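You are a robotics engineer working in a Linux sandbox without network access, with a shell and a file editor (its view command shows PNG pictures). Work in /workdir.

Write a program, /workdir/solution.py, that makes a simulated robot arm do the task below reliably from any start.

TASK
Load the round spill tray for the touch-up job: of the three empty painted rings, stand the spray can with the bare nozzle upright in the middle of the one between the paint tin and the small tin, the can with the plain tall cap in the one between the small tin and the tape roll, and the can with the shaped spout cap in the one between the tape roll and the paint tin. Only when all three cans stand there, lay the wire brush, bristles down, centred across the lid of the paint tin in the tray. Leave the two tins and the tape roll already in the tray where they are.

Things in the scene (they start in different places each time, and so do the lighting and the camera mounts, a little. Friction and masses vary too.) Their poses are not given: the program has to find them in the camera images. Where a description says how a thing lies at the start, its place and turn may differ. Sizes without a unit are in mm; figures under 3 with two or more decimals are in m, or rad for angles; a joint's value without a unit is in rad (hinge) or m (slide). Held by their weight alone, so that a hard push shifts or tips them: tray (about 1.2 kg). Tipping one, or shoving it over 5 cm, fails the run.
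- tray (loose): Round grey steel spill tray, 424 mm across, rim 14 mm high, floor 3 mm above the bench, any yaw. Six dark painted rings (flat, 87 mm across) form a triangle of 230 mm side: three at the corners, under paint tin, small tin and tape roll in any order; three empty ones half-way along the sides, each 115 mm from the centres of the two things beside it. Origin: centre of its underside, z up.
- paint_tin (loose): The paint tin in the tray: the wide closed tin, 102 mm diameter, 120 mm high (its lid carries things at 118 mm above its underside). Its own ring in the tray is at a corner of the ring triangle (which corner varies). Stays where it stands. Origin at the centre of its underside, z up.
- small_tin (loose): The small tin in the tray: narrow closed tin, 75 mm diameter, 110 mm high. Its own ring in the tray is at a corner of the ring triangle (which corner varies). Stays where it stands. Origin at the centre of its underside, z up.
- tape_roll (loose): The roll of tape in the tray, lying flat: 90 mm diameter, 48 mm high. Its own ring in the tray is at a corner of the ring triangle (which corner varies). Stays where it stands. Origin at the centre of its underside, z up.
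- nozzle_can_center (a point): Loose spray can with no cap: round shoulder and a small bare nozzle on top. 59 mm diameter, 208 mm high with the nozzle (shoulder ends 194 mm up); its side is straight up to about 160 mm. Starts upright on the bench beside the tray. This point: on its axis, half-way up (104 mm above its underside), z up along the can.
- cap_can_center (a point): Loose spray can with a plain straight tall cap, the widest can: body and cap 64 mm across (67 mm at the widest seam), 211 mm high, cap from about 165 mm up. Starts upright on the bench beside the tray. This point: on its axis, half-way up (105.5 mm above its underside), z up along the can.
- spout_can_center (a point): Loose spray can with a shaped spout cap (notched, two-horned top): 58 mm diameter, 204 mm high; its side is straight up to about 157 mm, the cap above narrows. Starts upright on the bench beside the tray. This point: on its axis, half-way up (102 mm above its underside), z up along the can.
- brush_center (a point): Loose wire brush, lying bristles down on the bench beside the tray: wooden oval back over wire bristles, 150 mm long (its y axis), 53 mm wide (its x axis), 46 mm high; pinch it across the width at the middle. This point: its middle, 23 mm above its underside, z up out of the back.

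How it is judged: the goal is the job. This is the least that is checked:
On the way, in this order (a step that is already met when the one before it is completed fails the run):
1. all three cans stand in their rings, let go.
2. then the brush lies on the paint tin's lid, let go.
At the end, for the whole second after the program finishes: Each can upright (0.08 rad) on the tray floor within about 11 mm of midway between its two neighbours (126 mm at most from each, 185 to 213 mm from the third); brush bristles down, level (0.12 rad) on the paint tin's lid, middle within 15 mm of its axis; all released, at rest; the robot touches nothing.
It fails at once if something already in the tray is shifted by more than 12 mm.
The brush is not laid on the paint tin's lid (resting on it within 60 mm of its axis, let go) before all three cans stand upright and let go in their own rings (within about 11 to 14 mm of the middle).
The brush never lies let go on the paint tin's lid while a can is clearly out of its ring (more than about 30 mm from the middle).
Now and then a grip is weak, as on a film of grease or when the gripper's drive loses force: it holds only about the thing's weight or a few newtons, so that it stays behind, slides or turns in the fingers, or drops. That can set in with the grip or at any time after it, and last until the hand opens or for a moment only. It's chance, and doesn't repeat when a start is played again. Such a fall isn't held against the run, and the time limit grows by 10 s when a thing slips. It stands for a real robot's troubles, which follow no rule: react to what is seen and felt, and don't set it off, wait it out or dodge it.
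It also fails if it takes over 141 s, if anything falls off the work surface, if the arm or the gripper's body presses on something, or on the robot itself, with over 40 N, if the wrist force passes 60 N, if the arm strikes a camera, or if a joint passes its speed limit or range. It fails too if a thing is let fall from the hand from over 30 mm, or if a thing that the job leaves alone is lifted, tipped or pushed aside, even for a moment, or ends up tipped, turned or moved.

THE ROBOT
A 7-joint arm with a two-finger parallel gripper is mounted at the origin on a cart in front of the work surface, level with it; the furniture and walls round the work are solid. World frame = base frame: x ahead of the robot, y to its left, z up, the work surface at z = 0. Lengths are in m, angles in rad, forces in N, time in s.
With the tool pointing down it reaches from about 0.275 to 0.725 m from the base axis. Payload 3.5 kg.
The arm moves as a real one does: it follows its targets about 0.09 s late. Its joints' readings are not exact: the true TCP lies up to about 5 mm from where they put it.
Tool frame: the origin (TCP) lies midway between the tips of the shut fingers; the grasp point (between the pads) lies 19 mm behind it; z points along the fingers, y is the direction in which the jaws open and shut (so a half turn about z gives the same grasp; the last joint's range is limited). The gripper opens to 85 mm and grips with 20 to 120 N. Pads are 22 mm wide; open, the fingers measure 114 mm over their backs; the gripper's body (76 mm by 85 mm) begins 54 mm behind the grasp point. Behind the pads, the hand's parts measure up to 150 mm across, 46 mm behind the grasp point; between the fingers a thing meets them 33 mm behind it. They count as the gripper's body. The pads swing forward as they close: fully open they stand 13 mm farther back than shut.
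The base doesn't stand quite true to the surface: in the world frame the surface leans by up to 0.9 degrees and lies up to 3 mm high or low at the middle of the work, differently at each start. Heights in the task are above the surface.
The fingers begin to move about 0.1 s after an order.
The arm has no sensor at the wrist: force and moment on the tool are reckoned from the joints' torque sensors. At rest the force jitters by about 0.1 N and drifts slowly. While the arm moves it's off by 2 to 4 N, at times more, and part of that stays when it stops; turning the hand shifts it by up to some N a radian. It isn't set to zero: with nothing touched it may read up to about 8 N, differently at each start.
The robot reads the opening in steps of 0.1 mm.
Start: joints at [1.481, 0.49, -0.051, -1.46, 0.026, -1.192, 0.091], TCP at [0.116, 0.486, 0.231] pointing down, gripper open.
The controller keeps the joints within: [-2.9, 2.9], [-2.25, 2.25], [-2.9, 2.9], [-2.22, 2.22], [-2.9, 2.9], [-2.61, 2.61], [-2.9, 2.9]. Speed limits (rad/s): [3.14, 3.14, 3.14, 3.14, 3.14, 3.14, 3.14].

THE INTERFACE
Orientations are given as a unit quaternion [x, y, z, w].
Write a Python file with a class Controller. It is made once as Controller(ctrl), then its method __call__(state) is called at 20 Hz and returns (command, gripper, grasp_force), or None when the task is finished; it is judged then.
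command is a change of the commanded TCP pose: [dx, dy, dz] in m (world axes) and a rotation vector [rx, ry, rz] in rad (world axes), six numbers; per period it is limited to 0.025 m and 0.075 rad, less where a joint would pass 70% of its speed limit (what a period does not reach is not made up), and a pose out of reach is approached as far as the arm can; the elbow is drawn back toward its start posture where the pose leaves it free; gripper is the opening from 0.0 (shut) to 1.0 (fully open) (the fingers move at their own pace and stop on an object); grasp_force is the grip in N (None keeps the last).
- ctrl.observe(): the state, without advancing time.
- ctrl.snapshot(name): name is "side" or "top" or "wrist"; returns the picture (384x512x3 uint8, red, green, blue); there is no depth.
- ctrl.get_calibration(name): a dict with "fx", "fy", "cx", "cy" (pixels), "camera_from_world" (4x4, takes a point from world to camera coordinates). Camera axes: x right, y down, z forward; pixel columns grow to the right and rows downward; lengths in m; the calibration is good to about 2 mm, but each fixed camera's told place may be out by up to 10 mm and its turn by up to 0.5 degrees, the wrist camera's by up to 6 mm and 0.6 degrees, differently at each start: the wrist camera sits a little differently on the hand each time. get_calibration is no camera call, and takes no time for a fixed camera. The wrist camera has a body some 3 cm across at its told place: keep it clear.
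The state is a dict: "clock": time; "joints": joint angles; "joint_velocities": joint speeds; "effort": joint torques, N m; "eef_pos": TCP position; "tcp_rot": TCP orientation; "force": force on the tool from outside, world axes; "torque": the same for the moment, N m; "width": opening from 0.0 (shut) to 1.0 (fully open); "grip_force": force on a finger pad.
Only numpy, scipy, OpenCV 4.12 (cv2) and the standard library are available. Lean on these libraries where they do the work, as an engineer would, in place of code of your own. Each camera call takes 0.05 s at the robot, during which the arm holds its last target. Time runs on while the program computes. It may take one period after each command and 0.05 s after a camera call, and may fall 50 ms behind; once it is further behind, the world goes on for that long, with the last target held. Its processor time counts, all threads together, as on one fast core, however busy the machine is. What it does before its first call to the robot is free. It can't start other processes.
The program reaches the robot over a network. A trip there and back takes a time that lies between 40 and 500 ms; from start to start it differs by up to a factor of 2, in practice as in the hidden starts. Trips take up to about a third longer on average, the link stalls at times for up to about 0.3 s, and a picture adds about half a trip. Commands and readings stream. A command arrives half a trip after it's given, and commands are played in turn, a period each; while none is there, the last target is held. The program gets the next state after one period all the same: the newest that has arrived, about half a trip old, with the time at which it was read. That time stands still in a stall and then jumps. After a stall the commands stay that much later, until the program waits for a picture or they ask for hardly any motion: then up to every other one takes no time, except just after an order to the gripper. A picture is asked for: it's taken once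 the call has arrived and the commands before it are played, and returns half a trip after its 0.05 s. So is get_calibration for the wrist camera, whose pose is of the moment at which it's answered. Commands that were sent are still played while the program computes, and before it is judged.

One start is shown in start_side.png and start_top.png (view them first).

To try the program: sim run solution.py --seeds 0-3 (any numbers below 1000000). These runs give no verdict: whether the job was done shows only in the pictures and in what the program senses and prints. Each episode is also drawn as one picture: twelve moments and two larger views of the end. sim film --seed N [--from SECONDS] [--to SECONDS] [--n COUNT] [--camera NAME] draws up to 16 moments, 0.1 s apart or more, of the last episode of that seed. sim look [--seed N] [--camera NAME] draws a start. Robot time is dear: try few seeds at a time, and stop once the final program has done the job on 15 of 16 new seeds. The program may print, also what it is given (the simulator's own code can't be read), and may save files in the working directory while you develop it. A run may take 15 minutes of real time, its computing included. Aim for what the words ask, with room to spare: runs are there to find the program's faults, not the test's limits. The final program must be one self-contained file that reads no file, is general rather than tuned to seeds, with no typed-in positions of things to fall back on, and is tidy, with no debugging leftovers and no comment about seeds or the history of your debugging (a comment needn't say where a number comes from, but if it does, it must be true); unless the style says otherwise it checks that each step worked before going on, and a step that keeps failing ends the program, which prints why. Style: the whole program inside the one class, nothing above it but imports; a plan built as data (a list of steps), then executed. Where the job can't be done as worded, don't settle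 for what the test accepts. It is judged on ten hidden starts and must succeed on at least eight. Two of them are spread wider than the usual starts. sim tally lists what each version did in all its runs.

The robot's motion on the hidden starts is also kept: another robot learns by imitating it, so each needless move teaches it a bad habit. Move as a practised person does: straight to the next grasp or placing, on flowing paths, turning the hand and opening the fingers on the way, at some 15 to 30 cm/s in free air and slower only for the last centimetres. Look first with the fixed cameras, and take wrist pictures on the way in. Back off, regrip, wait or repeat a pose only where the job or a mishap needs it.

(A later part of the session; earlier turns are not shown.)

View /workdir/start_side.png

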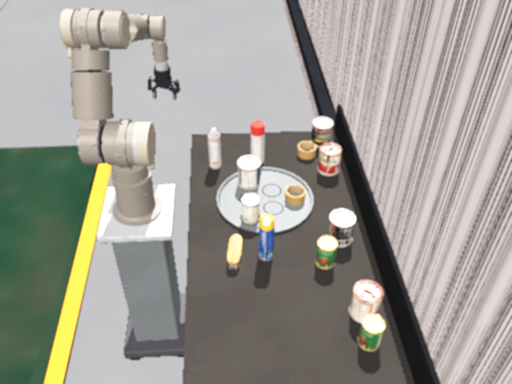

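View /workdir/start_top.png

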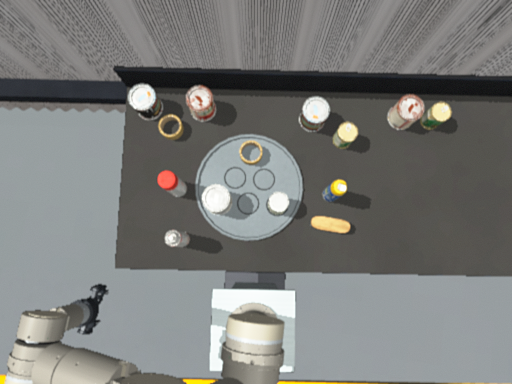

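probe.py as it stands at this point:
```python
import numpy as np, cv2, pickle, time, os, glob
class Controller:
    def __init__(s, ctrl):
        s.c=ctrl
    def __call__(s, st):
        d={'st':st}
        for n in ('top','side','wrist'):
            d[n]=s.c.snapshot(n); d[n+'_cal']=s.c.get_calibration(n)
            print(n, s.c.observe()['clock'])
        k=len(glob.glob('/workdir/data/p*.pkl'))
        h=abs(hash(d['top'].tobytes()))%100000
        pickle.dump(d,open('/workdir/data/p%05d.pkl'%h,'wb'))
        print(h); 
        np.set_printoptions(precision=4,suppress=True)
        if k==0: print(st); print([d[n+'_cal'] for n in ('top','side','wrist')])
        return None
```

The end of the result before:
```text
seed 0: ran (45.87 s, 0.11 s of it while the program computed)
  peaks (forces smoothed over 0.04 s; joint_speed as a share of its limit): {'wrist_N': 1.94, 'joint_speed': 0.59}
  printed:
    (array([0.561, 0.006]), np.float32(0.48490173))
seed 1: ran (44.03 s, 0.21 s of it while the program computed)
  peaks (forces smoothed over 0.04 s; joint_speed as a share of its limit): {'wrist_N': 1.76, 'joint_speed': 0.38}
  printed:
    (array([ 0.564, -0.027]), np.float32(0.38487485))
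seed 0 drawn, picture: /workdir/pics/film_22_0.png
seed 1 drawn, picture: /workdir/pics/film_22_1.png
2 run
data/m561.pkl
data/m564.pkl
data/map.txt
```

```bash
cd /workdir; python3 - <<'E'
import pickle,cv2,numpy as np
from scipy.spatial.transform import Rotation as R
np.set_printoptions(precision=4,suppress=True,linewidth=190)
for f,o in(('561','a'),('564','b')):
    d,log,pics=pickle.load(open(f'data/m{f}.pkl','rb'))
    ims=[p['im'][:,:,::-1] for i,p in enumerate(pics) if i==0 or pics[i-1]['tag']==p['tag']]
    ims=(ims+[ims[0]*0]*5)[:16]
    cv2.imwrite(f'pics/{o}.png',np.vstack([np.hstack(ims[i*4:i*4+4]) for i in range(4)]))
    for p in pics[:8]:
        st=p['st2'];T=np.eye(4);T[:3,:3]=R.from_quat(st['tcp_rot']).as_matrix();T[:3,3]=st['eef_pos']
        M=np.linalg.inv(T)@np.linalg.inv(p['cal']['camera_from_world'])
        print(p['tag'],p['st']['clock'],st['clock'],p['st']['eef_pos']-st['eef_pos'],M[:3,3],R.from_matrix(M[:3,:3]).as_euler('ZYX',degrees=True))
    for i,(st,p,q) in enumerate(log):
        if (f=='561' and i<130 and i%2==0) or i%40==0: print(i,round(st['clock'],3),p,(st['eef_pos']-p)*1000,np.degrees((R.from_quat(st['tcp_rot'])*R.from_quat(q).inv()).as_rotvec()),st['force'].round(1),st['joints'].round(2))
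E
```

View /workdir/pics/a.png

View /workdir/pics/film_22_0.png

```text
nozzle 3.625 3.725 [ 0.     -0.0001  0.    ] [ 0.0667 -0.0187 -0.1412] [ 90.0336   0.009  -15.0329]
nozzle 4.25 4.35 [ 0.0001  0.0002 -0.0001] [ 0.0667 -0.0187 -0.1412] [ 90.0335   0.009  -15.0331]
nozzle 6.8583 6.9667 [ 0.0001 -0.0002  0.0002] [ 0.0667 -0.0187 -0.1412] [ 90.0333   0.0091 -15.0328]
nozzle 9.925 10.0333 [-0.      0.      0.0001] [ 0.0667 -0.0187 -0.1412] [ 90.0337   0.0094 -15.0334]
brush 11.6917 11.7917 [ 0.0005 -0.0004 -0.0029] [ 0.0667 -0.0187 -0.1412] [ 90.0331   0.009  -15.0337]
brush 12.3083 12.4167 [-0.0004  0.0001 -0.    ] [ 0.0667 -0.0187 -0.1412] [ 90.0339   0.0091 -15.0328]
brush 14.8833 15.0 [ 0.0003 -0.0002  0.0005] [ 0.0667 -0.0187 -0.1412] [ 90.0339   0.0098 -15.0335]
tray 17.9417 18.0417 [-0.0002 -0.0008  0.0002] [ 0.0667 -0.0187 -0.1412] [ 90.0354   0.013  -15.0349]
0 0.0 [0.1146 0.4826 0.2272] [ 0.      0.     -2.0576] [-0.0277  0.0066  0.0003] [ 2.2  2.7 -4.5] [ 1.48  0.5  -0.05 -1.47  0.03 -1.19  0.09]
2 0.908 [0.1146 0.4826 0.2407] [  0.0728   0.0072 -15.5045] [-0.2038  0.0461 -0.0034] [ 2.1  1.9 -4.3] [ 1.48  0.5  -0.05 -1.47  0.03 -1.19  0.09]
4 1.0 [0.1146 0.4826 0.2602] [  0.0155  -0.1168 -34.8852] [-0.4879  0.1157  0.001 ] [ 2.3  2.4 -5.1] [ 1.48  0.5  -0.05 -1.47  0.03 -1.19  0.09]
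6 1.108 [0.1146 0.4826 0.2776] [ -0.201   -1.0286 -43.729 ] [-0.7694  0.1975 -0.0384] [ 1.8  2.6 -9.2] [ 1.48  0.49 -0.05 -1.45  0.03 -1.22  0.09]
8 1.208 [0.1146 0.4826 0.2852] [  0.8386   1.1249 -30.2808] [-0.1856  0.0311 -0.0579] [ 2.8  3.2 -6.4] [ 1.48  0.47 -0.05 -1.42  0.02 -1.26  0.09]
10 1.3 [0.1164 0.4812 0.2851] [ -0.9445   3.5391 -11.4332] [ 0.2691 -0.0454  0.2341] [ 0.9  2.7 -4.7] [ 1.48  0.45 -0.04 -1.39  0.02 -1.3   0.1 ]
12 1.408 [0.1214 0.4772 0.2848] [-5.7398  8.7023  3.609 ] [ 0.6912 -0.1383  1.0234] [ 2.   4.3 -5.7] [ 1.48  0.43 -0.04 -1.37  0.02 -1.33  0.1 ]
14 1.508 [0.1294 0.4707 0.2844] [-13.1342  14.9071   5.821 ] [ 0.7281 -0.1462  2.1744] [ 2.   3.7 -6.3] [ 1.47  0.43 -0.04 -1.37  0.02 -1.33  0.1 ]
16 1.608 [0.14   0.4622 0.2838] [-20.4813  20.4292   5.6683] [ 0.5571 -0.1855  3.3914] [ 0.7  4.9 -5.6] [ 1.47  0.43 -0.04 -1.37  0.02 -1.33  0.1 ]
18 1.7 [0.1528 0.4518 0.2831] [-26.0116  25.441    6.3754] [ 0.5997 -0.2511  4.298 ] [-0.2  4.2 -5.1] [ 1.46  0.42 -0.05 -1.38  0.02 -1.33  0.1 ]
20 1.808 [0.1676 0.4399 0.2823] [-29.8645  28.8612   7.4195] [ 0.6917 -0.2879  4.8774] [ 1.2  3.7 -4.9] [ 1.45  0.41 -0.07 -1.4   0.03 -1.32  0.1 ]
22 1.908 [0.1839 0.4267 0.2814] [-34.0673  32.382    8.014 ] [ 0.7368 -0.3157  5.4789] [ 1.2  3.9 -5.4] [ 1.43  0.41 -0.08 -1.41  0.03 -1.31  0.1 ]
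24 2.008 [0.2016 0.4125 0.2804] [-37.5051  35.1917   8.339 ] [ 0.7448 -0.3465  6.021 ] [ 0.3  4.5 -5.2] [ 1.41  0.4  -0.1  -1.43  0.04 -1.3   0.1 ]
26 2.108 [0.2201 0.3975 0.2794] [-40.1785  37.3772   8.555 ] [ 0.7404 -0.381   6.4466] [ 1.2  4.5 -5.9] [ 1.38  0.39 -0.12 -1.44  0.05 -1.29  0.1 ]
28 2.208 [0.2393 0.3821 0.2784] [-42.0996  38.9594   8.696 ] [ 0.7297 -0.4174  6.7499] [-0.3  4.9 -4.6] [ 1.35  0.39 -0.14 -1.46  0.05 -1.29  0.09]
30 2.308 [0.2587 0.3664 0.2773] [-43.2525  39.8344   8.7857] [ 0.7087 -0.4553  6.9245] [ 2.6  4.1 -4.2] [ 1.32  0.38 -0.16 -1.47  0.06 -1.28  0.09]
32 2.4 [0.278  0.3508 0.2763] [-45.2238  41.3482   8.9411] [ 0.6888 -0.492   7.2247] [ 1.8  4.1 -5.7] [ 1.29  0.38 -0.18 -1.48  0.07 -1.27  0.08]
34 2.508 [0.2969 0.3356 0.2752] [-43.2623  39.6459   9.0742] [ 0.6922 -0.5347  6.9034] [ 2.4  2.4 -5.6] [ 1.24  0.38 -0.2  -1.49  0.07 -1.27  0.07]
36 2.608 [0.315  0.3209 0.2743] [-41.8807  38.7445  10.1894] [ 0.7973 -0.6443  6.7005] [ 3.3  2.9 -4.6] [ 1.2   0.38 -0.21 -1.49  0.08 -1.27  0.07]
38 2.708 [0.3321 0.3072 0.2733] [-40.3956  36.2236   9.466 ] [ 0.6825 -0.6094  6.3662] [ 3.1  2.9 -5.7] [ 1.15  0.39 -0.23 -1.49  0.09 -1.26  0.06]
40 2.808 [0.3477 0.2946 0.2725] [-38.1062  33.2758   8.6459] [ 0.5673 -0.5615  5.9095] [ 2.8  2.1 -5.5] [ 1.11  0.39 -0.24 -1.48  0.09 -1.26  0.05]
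42 2.908 [0.3615 0.2834 0.2717] [-34.3676  30.5193   8.5328] [ 0.5615 -0.6098  5.3388] [ 4.4  2.  -4.8] [ 1.06  0.4  -0.25 -1.47  0.1  -1.26  0.05]
44 3.0 [0.3733 0.2739 0.2711] [-30.9938  28.2056   8.328 ] [ 0.5714 -0.671   4.8409] [ 3.8  2.2 -5.4] [ 1.02  0.41 -0.25 -1.46  0.1  -1.26  0.04]
46 3.108 [0.3826 0.2664 0.2706] [-24.1848  23.142    7.8902] [ 0.5777 -0.7351  3.8165] [ 4.6  2.5 -5.4] [ 0.98  0.42 -0.25 -1.45  0.11 -1.26  0.04]
48 3.208 [0.3891 0.2611 0.2702] [-18.2125  18.1541   7.4818] [ 0.5414 -0.7359  2.8696] [ 3.8  1.6 -4.9] [ 0.94  0.43 -0.25 -1.44  0.11 -1.26  0.03]
50 3.308 [0.3926 0.2584 0.27  ] [-11.1379  12.022    7.1755] [ 0.4949 -0.7649  1.7406] [ 3.9  1.6 -5.6] [ 0.91  0.44 -0.25 -1.43  0.11 -1.27  0.03]
52 3.408 [0.393 0.258 0.27 ] [-4.2976  6.6496  6.9772] [ 0.4632 -0.7727  0.7146] [ 2.7  1.8 -4.7] [ 0.89  0.45 -0.25 -1.42  0.11 -1.27  0.03]
54 3.833 [0.393 0.258 0.27 ] [1.2581 3.7378 5.9358] [ 0.4827 -0.6514 -0.0569] [ 2.9  2.1 -4.9] [ 0.86  0.45 -0.24 -1.42  0.11 -1.27  0.04]
56 3.933 [0.393 0.258 0.27 ] [1.56   3.6961 6.0868] [ 0.4596 -0.6869 -0.0681] [ 2.8  1.9 -5. ] [ 0.86  0.45 -0.24 -1.42  0.11 -1.27  0.04]
58 4.033 [0.393 0.258 0.27 ] [1.7441 4.4395 5.633 ] [ 0.4222 -0.6636 -0.1564] [ 3.   2.2 -4.8] [ 0.86  0.45 -0.23 -1.42  0.1  -1.27  0.04]
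60 4.45 [0.393 0.258 0.27 ] [1.506  3.7187 6.1143] [ 0.4489 -0.6538 -1.427 ] [ 4.4  2.3 -5.5] [ 0.85  0.45 -0.22 -1.42  0.1  -1.27  0.04]
62 4.55 [0.393 0.258 0.27 ] [1.6559 3.6041 6.057 ] [ 0.4577 -0.6639 -3.7269] [ 4.5  2.3 -5.1] [ 0.85  0.45 -0.22 -1.42  0.1  -1.27  0.04]
64 4.65 [0.393 0.258 0.27 ] [1.7307 3.4567 6.0707] [ 0.4708 -0.6592 -6.1413] [ 4.   1.8 -5.2] [ 0.85  0.44 -0.22 -1.42  0.09 -1.27  0.03]
66 4.75 [0.393 0.258 0.27 ] [1.5916 3.6637 6.0836] [ 0.5266 -0.6247 -8.3067] [ 4.3  1.5 -5.1] [ 0.84  0.44 -0.2  -1.43  0.09 -1.27  0.  ]
68 4.85 [0.393 0.258 0.27 ] [1.6361 3.5919 6.1647] [  0.5731  -0.594  -10.2255] [ 4.3  1.3 -5.2] [ 0.83  0.43 -0.19 -1.43  0.08 -1.27 -0.05]
70 4.942 [0.393 0.258 0.27 ] [1.6532 3.5578 6.1944] [  0.6195  -0.5504 -12.1828] [ 3.6  2.8 -5.8] [ 0.82  0.43 -0.17 -1.44  0.08 -1.27 -0.1 ]
72 5.05 [0.393 0.258 0.27 ] [1.6591 3.5291 6.2198] [  0.6707  -0.4914 -13.139 ] [ 4.   2.1 -4.8] [ 0.81  0.42 -0.16 -1.45  0.07 -1.27 -0.18]
74 5.15 [0.393 0.258 0.27 ] [1.6707 3.5015 6.2546] [  0.7183  -0.4254 -14.1359] [ 2.4  1.9 -4.8] [ 0.79  0.41 -0.14 -1.45  0.06 -1.27 -0.26]
76 5.25 [0.393 0.258 0.27 ] [1.6852 3.4681 6.2849] [  0.7599  -0.3507 -14.8275] [ 2.6  1.8 -4.9] [ 0.78  0.4  -0.12 -1.46  0.05 -1.27 -0.36]
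78 5.35 [0.393 0.258 0.27 ] [1.7218 3.4651 6.3141] [  0.7986  -0.273  -15.2118] [ 2.2  3.8 -4.8] [ 0.76  0.4  -0.09 -1.46  0.04 -1.27 -0.46]
80 5.45 [0.393 0.258 0.27 ] [1.8452 3.5151 6.3432] [  0.8387  -0.2022 -15.2914] [ 1.8  2.6 -4.5] [ 0.75  0.39 -0.07 -1.47  0.04 -1.27 -0.56]
82 5.55 [0.393 0.258 0.27 ] [2.036  3.6301 6.3658] [  0.8791  -0.1398 -15.0642] [ 1.5  3.8 -4.7] [ 0.73  0.38 -0.05 -1.48  0.03 -1.27 -0.67]
84 5.65 [0.393 0.258 0.27 ] [2.2927 3.8067 6.3881] [  0.9192  -0.0881 -14.5303] [-0.2  3.2 -5. ] [ 0.72  0.38 -0.04 -1.48  0.02 -1.27 -0.77]
86 5.75 [0.393 0.258 0.27 ] [2.3707 3.8416 6.4078] [  0.9239  -0.0156 -13.691 ] [ 0.6  3.4 -4.4] [ 0.71  0.37 -0.02 -1.49  0.02 -1.27 -0.88]
88 5.85 [0.393 0.258 0.27 ] [2.3615 3.8087 6.4138] [  0.9078   0.0617 -12.5445] [-0.3  4.3 -5.5] [ 0.7   0.37 -0.   -1.49  0.01 -1.27 -0.98]
90 5.95 [0.393 0.258 0.27 ] [2.3725 3.7989 6.4269] [  0.8898   0.1262 -11.0906] [-0.4  2.5 -5.5] [ 0.68  0.37  0.01 -1.49  0.01 -1.27 -1.07]
92 6.05 [0.393 0.258 0.27 ] [2.3794 3.7902 6.4373] [ 0.8687  0.1806 -9.3308] [-2.1  3.7 -5.2] [ 0.68  0.36  0.02 -1.5   0.   -1.27 -1.16]
94 6.15 [0.393 0.258 0.27 ] [2.3825 3.7833 6.441 ] [ 0.8478  0.2234 -7.2643] [-1.5  3.7 -5.3] [ 0.67  0.36  0.03 -1.5   0.   -1.27 -1.23]
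96 6.25 [0.393 0.258 0.27 ] [2.3836 3.7792 6.4428] [ 0.8305  0.2529 -4.8919] [-2.   2.6 -5.7] [ 0.66  0.36  0.04 -1.5  -0.   -1.27 -1.29]
98 6.342 [0.393 0.258 0.27 ] [2.3843 3.7684 6.4411] [ 0.8187  0.2682 -2.5616] [-1.8  3.5 -5.4] [ 0.66  0.36  0.04 -1.5  -0.   -1.27 -1.33]
100 6.45 [0.393 0.258 0.27 ] [2.2305 3.652  6.4056] [ 0.7956  0.2939 -0.7367] [-2.2  2.9 -4.8] [ 0.66  0.36  0.05 -1.5  -0.   -1.28 -1.36]
102 6.55 [0.393 0.258 0.27 ] [1.9115 3.357  6.4332] [ 0.7477  0.3268 -0.1326] [-2.4  2.9 -4.7] [ 0.66  0.36  0.04 -1.5  -0.   -1.28 -1.38]
104 6.65 [0.393 0.258 0.27 ] [1.9094 2.5196 6.694 ] [0.6387 0.3185 0.0703] [-2.3  3.1 -4.6] [ 0.66  0.36  0.04 -1.5  -0.   -1.28 -1.38]
106 7.067 [0.3926 0.258  0.27  ] [2.0934 3.5341 6.1291] [0.4386 0.6081 1.0367] [-2.9  3.2 -4.7] [ 0.67  0.36  0.03 -1.5   0.   -1.28 -1.38]
108 7.167 [0.3918 0.258  0.27  ] [2.71   3.6008 6.1063] [-0.0156  0.9799  2.8702] [-2.5  3.5 -4.3] [ 0.67  0.37  0.03 -1.5   0.   -1.28 -1.38]
110 7.267 [0.3908 0.258  0.27  ] [3.7825 3.8459 6.2688] [-0.5293  1.4     4.8415] [-2.1  3.6 -4.7] [ 0.68  0.36  0.02 -1.5   0.01 -1.28 -1.37]
112 7.367 [0.3894 0.258  0.27  ] [5.1199 4.2004 5.4934] [-0.9815  1.7381  6.6488] [-1.6  2.5 -4.8] [ 0.68  0.36  0.01 -1.5   0.01 -1.26 -1.35]
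114 7.467 [0.3879 0.258  0.27  ] [5.2526 3.7655 5.4379] [-1.4135  2.0617  8.3085] [ 0.2  2.  -5.4] [ 0.7   0.35 -0.   -1.52  0.02 -1.24 -1.31]
116 7.567 [0.386 0.258 0.27 ] [5.9368 3.8067 5.7326] [-1.752   2.272   9.7828] [ 0.5  3.7 -4.5] [ 0.71  0.34 -0.02 -1.54  0.03 -1.22 -1.27]
118 7.667 [0.384 0.258 0.27 ] [6.4876 3.792  5.8736] [-2.0542  2.4538 11.0583] [ 1.2  4.1 -5. ] [ 0.73  0.33 -0.05 -1.56  0.04 -1.19 -1.21]
120 7.767 [0.3819 0.258  0.27  ] [6.9336 3.7337 5.9995] [-2.3139  2.5905 12.1361] [ 1.9  4.1 -5.1] [ 0.75  0.31 -0.07 -1.59  0.05 -1.15 -1.14]
122 7.867 [0.3796 0.258  0.27  ] [7.316  3.6881 6.1612] [-2.5256  2.6774 13.0156] [ 2.2  3.5 -3.8] [ 0.78  0.3  -0.1  -1.62  0.05 -1.11 -1.05]
124 7.967 [0.3773 0.258  0.27  ] [7.5355 3.636  6.4048] [-2.7435  2.7866 14.008 ] [ 1.6  2.6 -3.9] [ 0.81  0.28 -0.13 -1.65  0.05 -1.06 -0.96]
126 8.067 [0.3748 0.258  0.27  ] [7.3193 4.5406 6.2573] [-2.7811  2.9147 14.5982] [ 2.5  3.7 -3.9] [ 0.85  0.26 -0.16 -1.68  0.05 -1.02 -0.85]
128 8.167 [0.3724 0.258  0.27  ] [7.5487 4.1226 6.4224] [-2.8984  2.872  14.9024] [ 2.6  3.1 -4.1] [ 0.9   0.24 -0.19 -1.72  0.03 -0.97 -0.73]
160 10.075 [0.3559 0.2595 0.27  ] [-1.377   2.4173  6.1813] [ 0.329  -1.1749 -0.1452] [ 5.9 -1.6 -1.4] [ 1.68  0.32 -0.65 -1.99 -0.42 -0.68  1.1 ]
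200 12.708 [0.564 0.369 0.27 ] [1.7206 3.5662 6.007 ] [ 0.4832 -0.6622 -6.541 ] [ 5.5  1.6 -5.3] [ 0.58  0.87  0.28 -0.58 -0.22 -1.69  0.14]
240 15.05 [0.564  0.3675 0.27  ] [1.7254 5.0119 6.1969] [0.7168 0.3849 0.4204] [-2.   1.7 -4.7] [ 0.49  0.82  0.51 -0.67 -0.36 -1.71 -1.28]
280 17.05 [0.5614 0.0518 0.27  ] [ 1.6808 47.2526  7.1284] [ 0.3432 -0.8307 14.0874] [ 5.7  3.1 -3.6] [ 0.29  0.62 -0.04 -1.1   0.03 -1.41 -0.27]
320 19.708 [0.561 0.006 0.27 ] [1.6382 3.3917 6.344 ] [  0.5486  -0.6388 -15.8137] [ 5.   1.3 -4.2] [ 0.08  0.56  0.05 -1.18 -0.02 -1.39 -0.47]
360 22.025 [0.561 0.006 0.27 ] [2.2796 4.6255 5.2705] [  0.8571   0.3997 -15.8269] [-1.7  2.7 -4.1] [-0.02  0.53  0.23 -1.22 -0.1  -1.4  -1.68]
400 24.508 [0.561  0.006  0.2541] [ 1.7025  4.3182 16.0591] [ 0.7174  0.4603 20.2465] [-4.   2.2 -3.3] [-0.    0.54  0.19 -1.21 -0.09 -1.4  -2.19]
440 26.5 [0.561  0.006  0.2021] [ 2.9625  4.8147 13.7828] [ 0.2456 -0.9157 15.5604] [ 4.3 -0.3 -2.3] [ 0.21  0.69 -0.18 -1.2   0.13 -1.25 -0.33]
480 29.0 [0.561  0.006  0.2774] [  1.1726   3.0507 -28.3922] [-0.6641 -0.4771 29.2089] [ 5.6 -5.6 -5.7] [ 0.23  0.68 -0.22 -1.13  0.13 -1.34  0.67]
520 31.533 [0.561 0.006 0.3  ] [1.4089 2.2431 6.9663] [ -3.2889   1.7048 -15.792 ] [ 4.1 -4.2 -4.7] [ 0.07  0.53 -0.03 -1.14  0.11 -1.4   0.94]
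560 33.858 [ 0.5599 -0.1091  0.2894] [ 2.1817 55.1819 10.7987] [ 2.5557 -1.5113  4.5285] [ 5.7 -0.7 -3.6] [-0.25  0.55  0.19 -1.1   0.15 -1.5  -0.01]
600 36.475 [ 0.558 -0.321  0.27 ] [1.5818 3.6804 6.1081] [-0.2972 -0.7558 -9.3086] [ 5.6 -3.2 -4.8] [-0.5   0.76  0.18 -0.81 -0.13 -1.56  0.08]
640 38.808 [ 0.555 -0.322  0.27 ] [4.6542 4.5588 6.1965] [ 0.6665 -0.4803  2.1832] [ 4.7  2.  -4.9] [-0.6   0.72  0.39 -0.88 -0.24 -1.58 -1.29]
680 40.808 [ 0.429 -0.363  0.27 ] [6.4767 5.1455 6.1201] [-0.5074 -0.6386  3.2255] [ 6.3 -3.6 -5. ] [-0.55  0.61 -0.07 -1.13  0.04 -1.39  0.03]
720 43.442 [ 0.429 -0.363  0.27 ] [2.0503 2.9627 6.3835] [  0.3954  -0.7984 -10.6712] [ 4.5  1.1 -5. ] [-0.71  0.52  0.19 -1.23 -0.08 -1.39 -1.06]
brush 3.7333 3.8 [ 0.0004 -0.0006  0.    ] [ 0.0667 -0.0187 -0.1412] [ 90.0335   0.0094 -15.0326]
brush 4.2583 4.325 [-0.0002 -0.0001  0.    ] [ 0.0667 -0.0187 -0.1412] [ 90.0335   0.0092 -15.0331]
brush 6.775 6.85 [ 0.0002 -0.0002  0.0005] [ 0.0666 -0.0187 -0.1412] [ 90.0353   0.0131 -15.0346]
cap 9.1583 9.225 [-0.0001  0.0002 -0.    ] [ 0.0667 -0.0187 -0.1412] [ 90.0338   0.0093 -15.0339]
cap 9.6833 9.75 [ 0. -0. -0.] [ 0.0667 -0.0187 -0.1412] [ 90.0336   0.0093 -15.0326]
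cap 12.2 12.275 [ 0.     -0.0001  0.0002] [ 0.0667 -0.0187 -0.1412] [ 90.0332   0.0091 -15.033 ]
tray 15.1833 15.25 [-0.0002 -0.0005  0.0001] [ 0.0667 -0.0187 -0.1412] [ 90.0339   0.01   -15.0334]
tray 15.725 15.8 [-0.0001 -0.     -0.    ] [ 0.0667 -0.0187 -0.1412] [ 90.0335   0.0091 -15.033 ]
0 0.0 [0.1146 0.4836 0.2311] [ 0.      0.     -2.0576] [-0.0125  0.0053  0.0007] [-0.  -3.7 -1.2] [ 1.48  0.49 -0.05 -1.47  0.03 -1.19  0.09]
40 2.683 [0.4024 0.4246 0.2753] [-44.9348  11.031    3.5171] [ 0.1863 -0.1835  4.3179] [-2.6 -3.7 -1.5] [ 1.01  0.61 -0.06 -1.11  0.03 -1.42  0.04]
80 5.125 [0.513 0.402 0.27 ] [1.7166 2.5827 2.4141] [  0.3184  -0.2305 -12.3013] [ 0.  -2.7 -0.3] [ 0.67  0.8   0.22 -0.74 -0.15 -1.61 -0.21]
120 7.35 [0.5047 0.382  0.27  ] [ 6.4754 14.1908  1.0676] [0.3394 0.1971 8.4919] [ 2.  -0.1 -0.9] [ 0.61  0.75  0.33 -0.84 -0.21 -1.58 -1.2 ]
160 9.8 [0.462 0.279 0.27 ] [1.6048 2.7891 2.2995] [ 0.1663 -0.3554 -0.7019] [-1.9 -3.3 -0.4] [ 0.7   0.57 -0.08 -1.21  0.05 -1.36  0.08]
200 11.8 [0.462 0.279 0.27 ] [2.2409 2.7048 2.5931] [ 0.4382  0.0114 -0.9456] [ 1.  -1.  -2.6] [ 0.53  0.48  0.18 -1.31 -0.08 -1.35 -1.32]
240 14.025 [0.5359 0.0573 0.27  ] [-8.8139 35.7187  2.1146] [ 0.1883 -0.4006 12.5902] [-2.5 -2.2 -1.8] [ 0.36  0.57 -0.14 -1.22  0.08 -1.35 -0.52]
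280 16.5 [ 0.564 -0.027  0.27 ] [1.6016 2.6038 2.3587] [  0.0566  -0.388  -11.0594] [-3.6 -2.9 -1.9] [ 0.08  0.61 -0.05 -1.12  0.03 -1.4  -0.2 ]
320 18.717 [ 0.564 -0.027  0.27 ] [2.1703 3.4813 2.0608] [ 0.4848 -0.0641 -9.5621] [ 1.2 -4.  -1.5] [-0.04  0.55  0.17 -1.2  -0.08 -1.39 -1.42]
360 20.933 [ 0.564  -0.027   0.2623] [1.2415 2.7698 5.8014] [0.3242 0.2964 7.6141] [ 1.8  0.3 -0. ] [-0.07  0.55  0.21 -1.22 -0.1  -1.39 -2.27]
400 22.933 [ 0.564  -0.027   0.2077] [1.3336 3.618  6.0567] [ 0.1109 -0.2637  9.7089] [-1.9 -2.4  1.2] [ 0.14  0.7  -0.17 -1.19  0.12 -1.26 -0.43]
440 25.158 [ 0.564  -0.027   0.2519] [  0.9341   1.6522 -14.5314] [-0.3486 -0.1217 13.2266] [-5.1 -0.7 -2.3] [ 0.16  0.69 -0.2  -1.13  0.13 -1.32  0.57]
480 27.392 [ 0.564 -0.027  0.3  ] [1.6782 2.6994 2.3748] [ -3.123    2.4631 -16.854 ] [-5.1  2.8 -2.5] [ 0.1   0.62 -0.12 -1.04  0.1  -1.47  1.36]
520 29.633 [ 0.5499 -0.0711  0.2953] [11.6286 34.1285  4.3892] [ 1.8449 -0.746   3.1309] [-3.1 -2.2 -1.5] [-0.28  0.55  0.23 -1.09  0.17 -1.52 -0.01]
560 32.075 [ 0.474 -0.309  0.27 ] [1.7748 2.6156 2.2247] [-0.2572 -0.3087 -5.7518] [-6.3 -0.8 -1.2] [-0.48  0.59  0.02 -1.15 -0.01 -1.39  0.09]
600 34.075 [ 0.4741 -0.3091  0.27  ] [1.0346 2.0801 3.2265] [ 0.148  -0.3396  0.0497] [-0.3 -3.9 -1.9] [-0.62  0.53  0.24 -1.24 -0.12 -1.39 -1.31]
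640 36.308 [ 0.534 -0.39   0.27 ] [0.6897 6.4723 0.1318] [-0.107  -0.1861  2.6135] [-7.   0.3 -0.7] [-0.58  0.85  0.13 -0.67 -0.1  -1.63  0.09]
680 38.758 [ 0.534 -0.39   0.27 ] [1.5531 2.3175 2.6611] [ 0.1544 -0.3704 -8.6131] [-1.7 -2.8 -0.9] [-0.69  0.78  0.39 -0.77 -0.27 -1.62 -1.05]
720 40.983 [ 0.5097 -0.39    0.27  ] [9.6117 2.3289 2.0835] [-4.7018  3.2767 18.0048] [-2.  -4.4 -1.8] [-0.79  0.68  0.22 -0.95  0.08 -1.42 -0.74]
```

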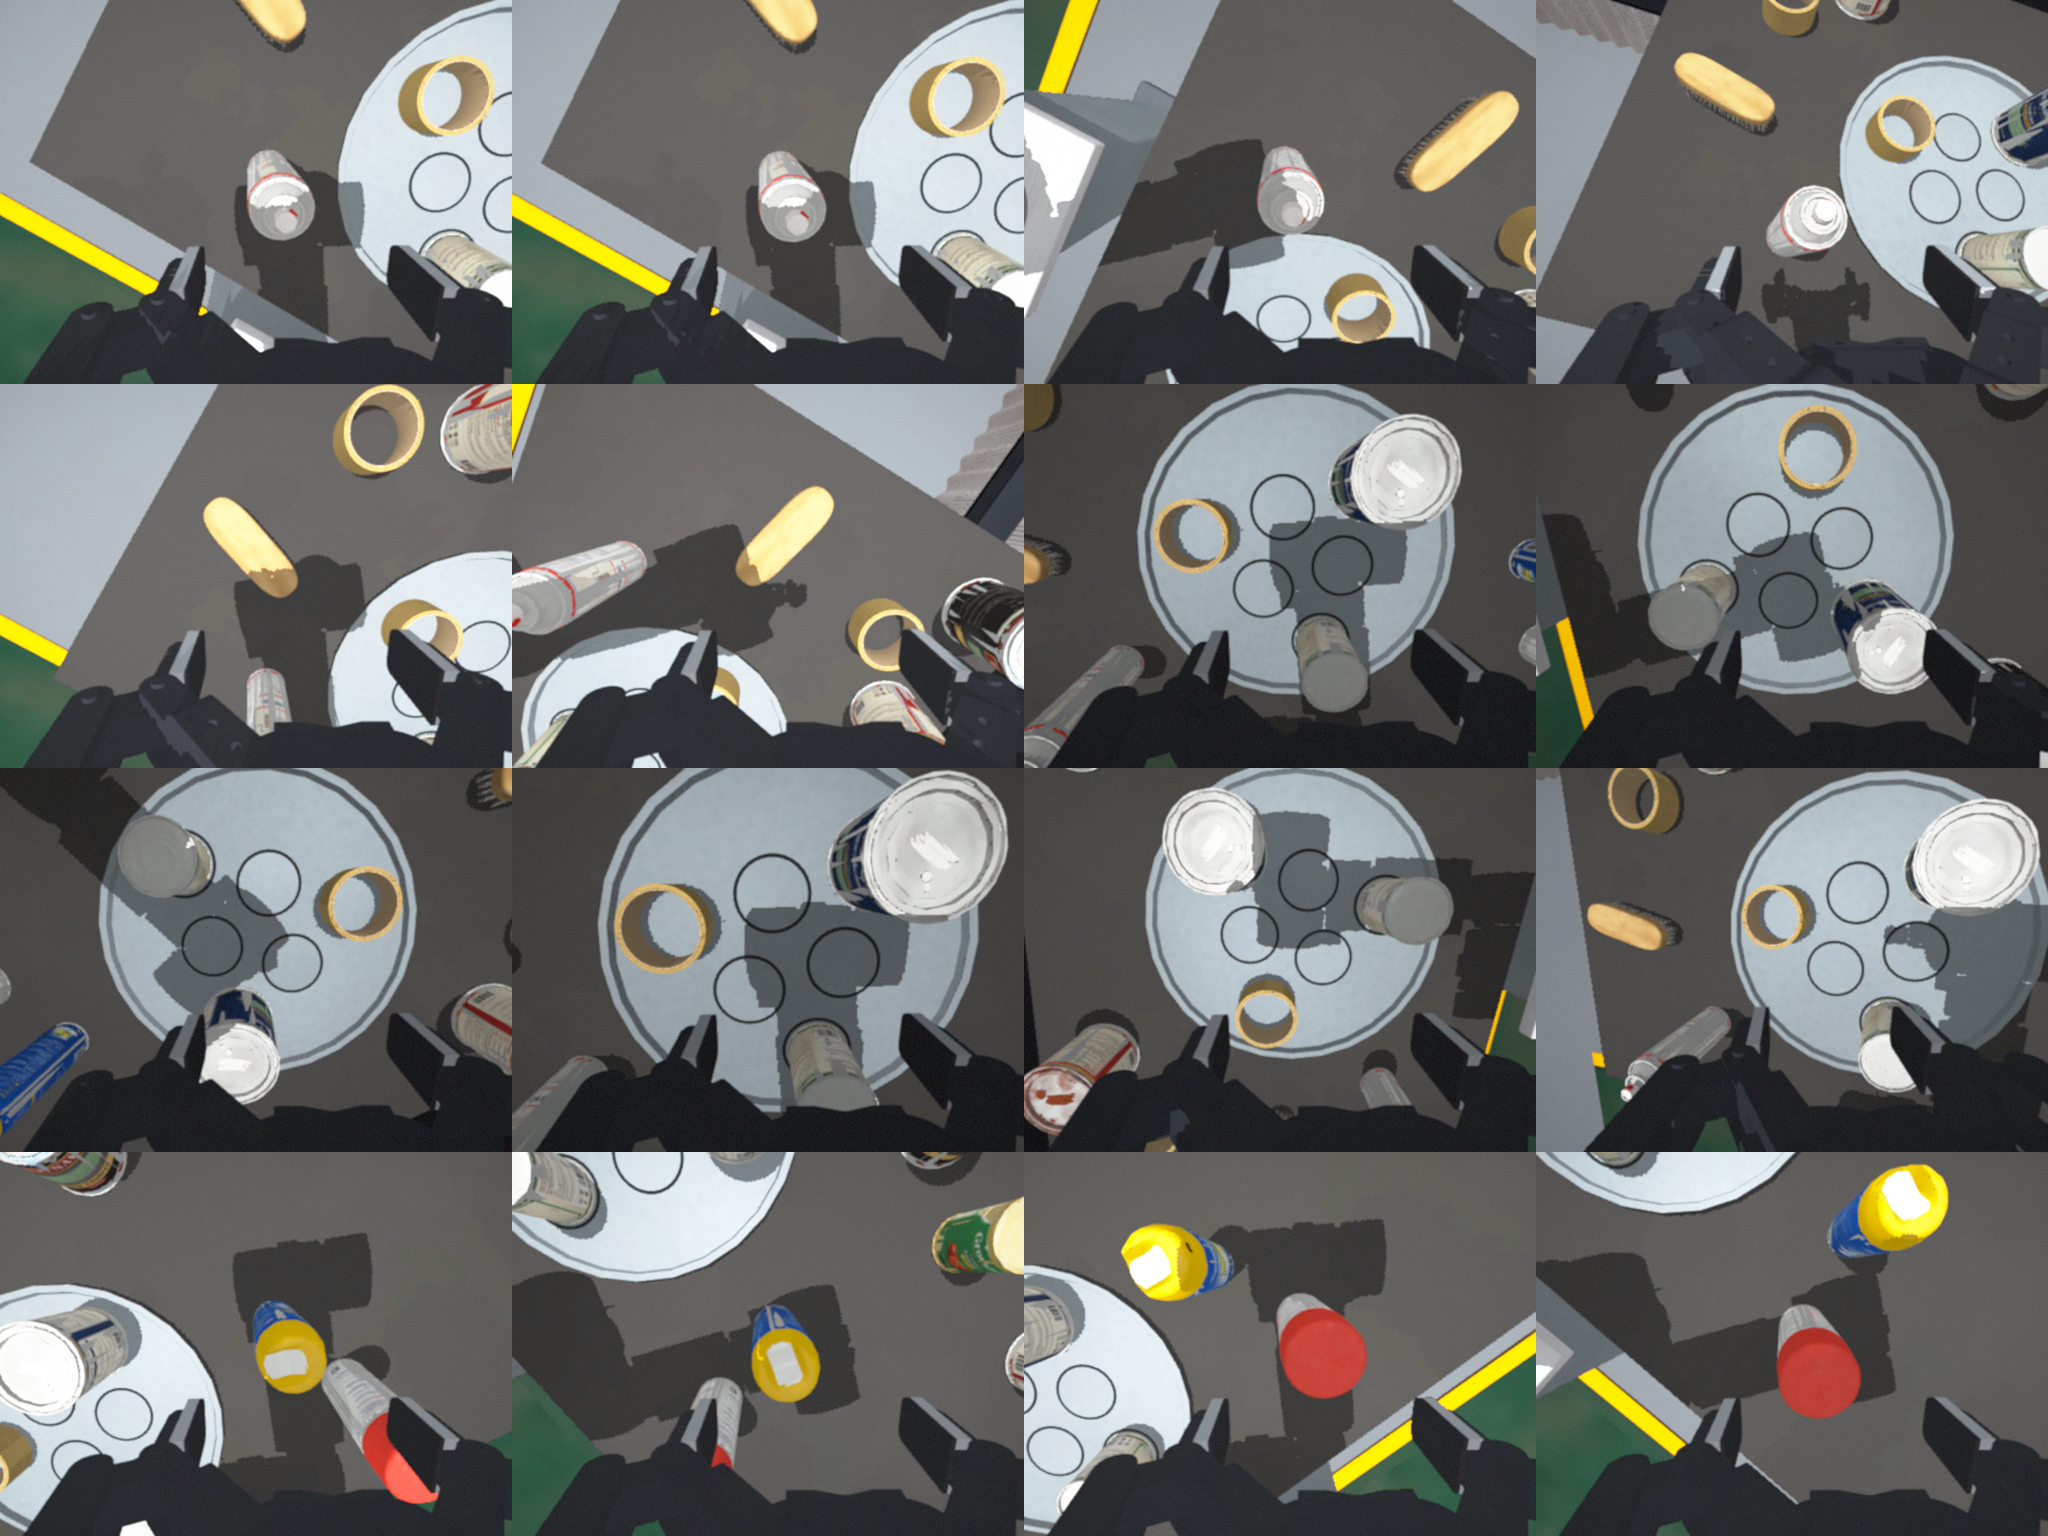

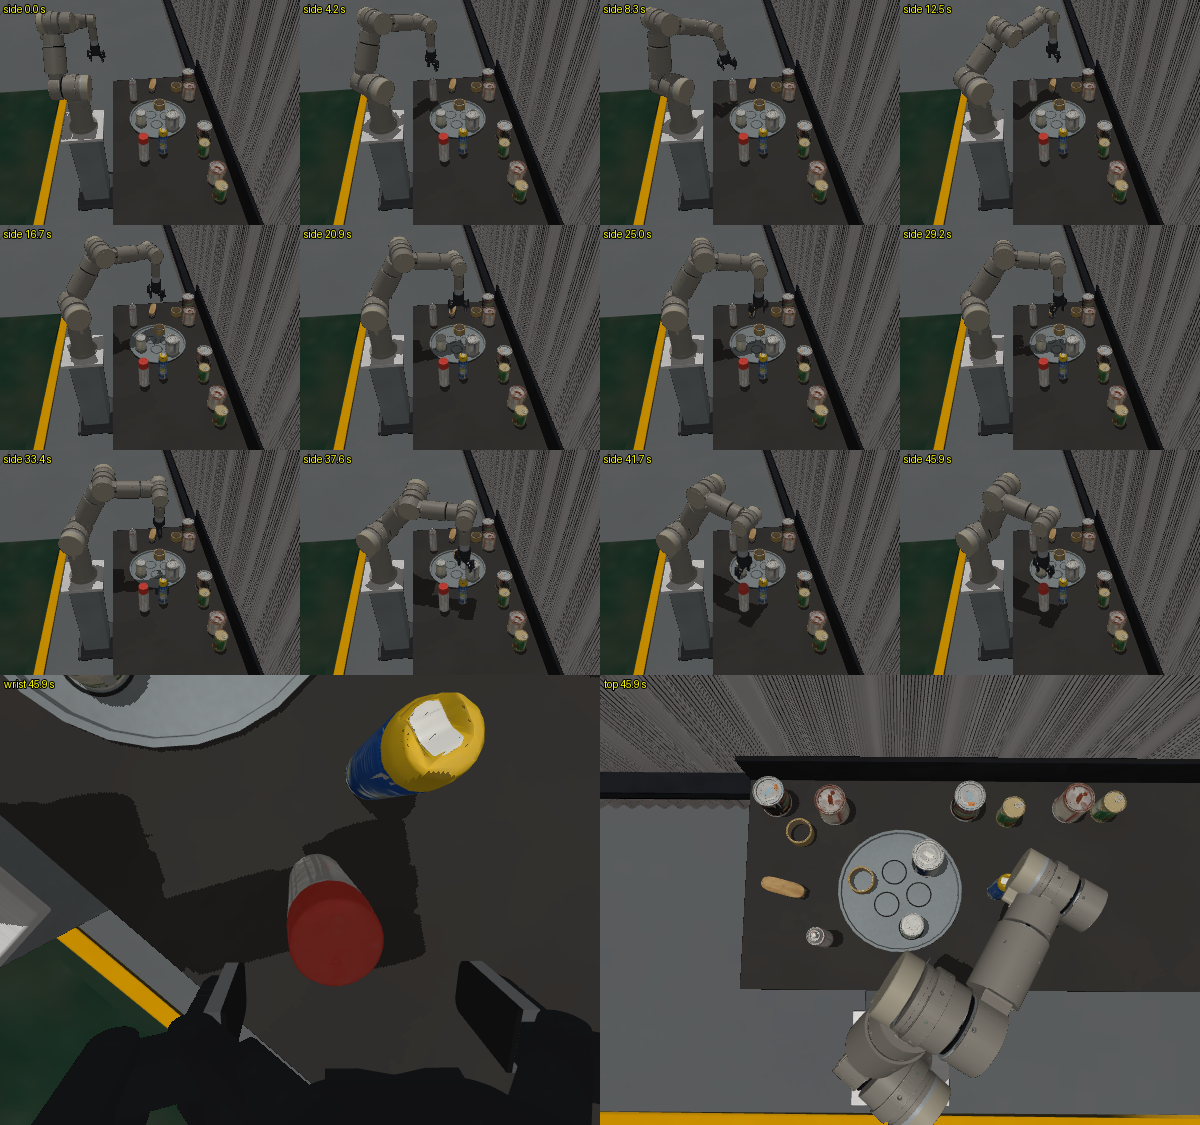

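```bash
cd /workdir; sim run probe.py --seeds 20-43 | grep -E "^seed|^    [0-9]+$" | paste - - > data/map.txt
python3 - <<'E'
import os
for l in open('data/map.txt'):
    t=l.split(); os.rename('data/p%05d.pkl'%int(t[-1]),'data/s%d.pkl'%int(t[1][:-1]))
E
cat > fing.py <<'E'
import numpy as np,cv2,pickle
from scipy.spatial.transform import Rotation as R
from scipy.optimize import least_squares
from scipy.ndimage import map_coordinates,gaussian_filter1d
np.set_printoptions(precision=4,suppress=True,linewidth=190)
def pose(st):
    T=np.eye(4);T[:3,:3]=R.from_quat(st['tcp_rot']).as_matrix();T[:3,3]=st['eef_pos'];return T
def se3(x):
    T=np.eye(4);T[:3,:3]=R.from_rotvec(x[3:6]).as_matrix();T[:3,3]=x[:3];return T
d,log,pics=pickle.load(open('data/m561.pkl','rb'))
c=pics[1]['cal'];K=np.array([[c['fx'],0,c['cx']],[0,c['fy'],c['cy']],[0,0,1]])
M0=c['camera_from_world']@pose(pics[1]['st2'])
def pr(M,X):
    h=(X@M[:3,:3].T+M[:3,3])@K.T;return h[...,:2]/h[...,2:]
if __name__=='__main__':
    print(M0,K)
    D=[pickle.load(open('data/s%d.pkl'%s,'rb')) for s in range(44)]
    im=np.median([d['wrist'] for d in D],0)
    out=[]
    for im in (im,D[10]['wrist']):
        im=(255*(im/255.)**.6).astype(np.uint8)[:,:,::-1]; s=4
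        im=cv2.resize(im,None,fx=s,fy=s,interpolation=cv2.INTER_CUBIC)
        for y in(-.0425,.0425):
            X=np.array([[.011,y,-.013],[-.011,y,-.013],[-.011,y,-.0505],[.011,y,-.0505]])
            cv2.polylines(im,[np.int32((pr(M0,X)+.5)*s)],True,(0,0,255))
        for x in (.0375,.03):
          for z in(-.073,-.083,-.093):
            X=np.array([[x,-.015,z],[x,.015,z]]);cv2.polylines(im,[np.int32((pr(M0,X)+.5)*s)],True,(0,255,0) if x>.035 else (255,0,0))
        out.append(im[220*s:,130*s:])
    cv2.imwrite('pics/a.png',np.vstack(out))
E
python3 fing.py
```

View /workdir/pics/a.png

```text
[[-0.0006  1.     -0.0002  0.0187]
 [-0.9658 -0.0006 -0.2594  0.0277]
 [-0.2594 -0.      0.9658  0.1537]
 [ 0.      0.      0.      1.    ]] [[301.8151   0.     251.8607]
 [  0.     301.8151 192.1894]
 [  0.       0.       1.    ]]
```

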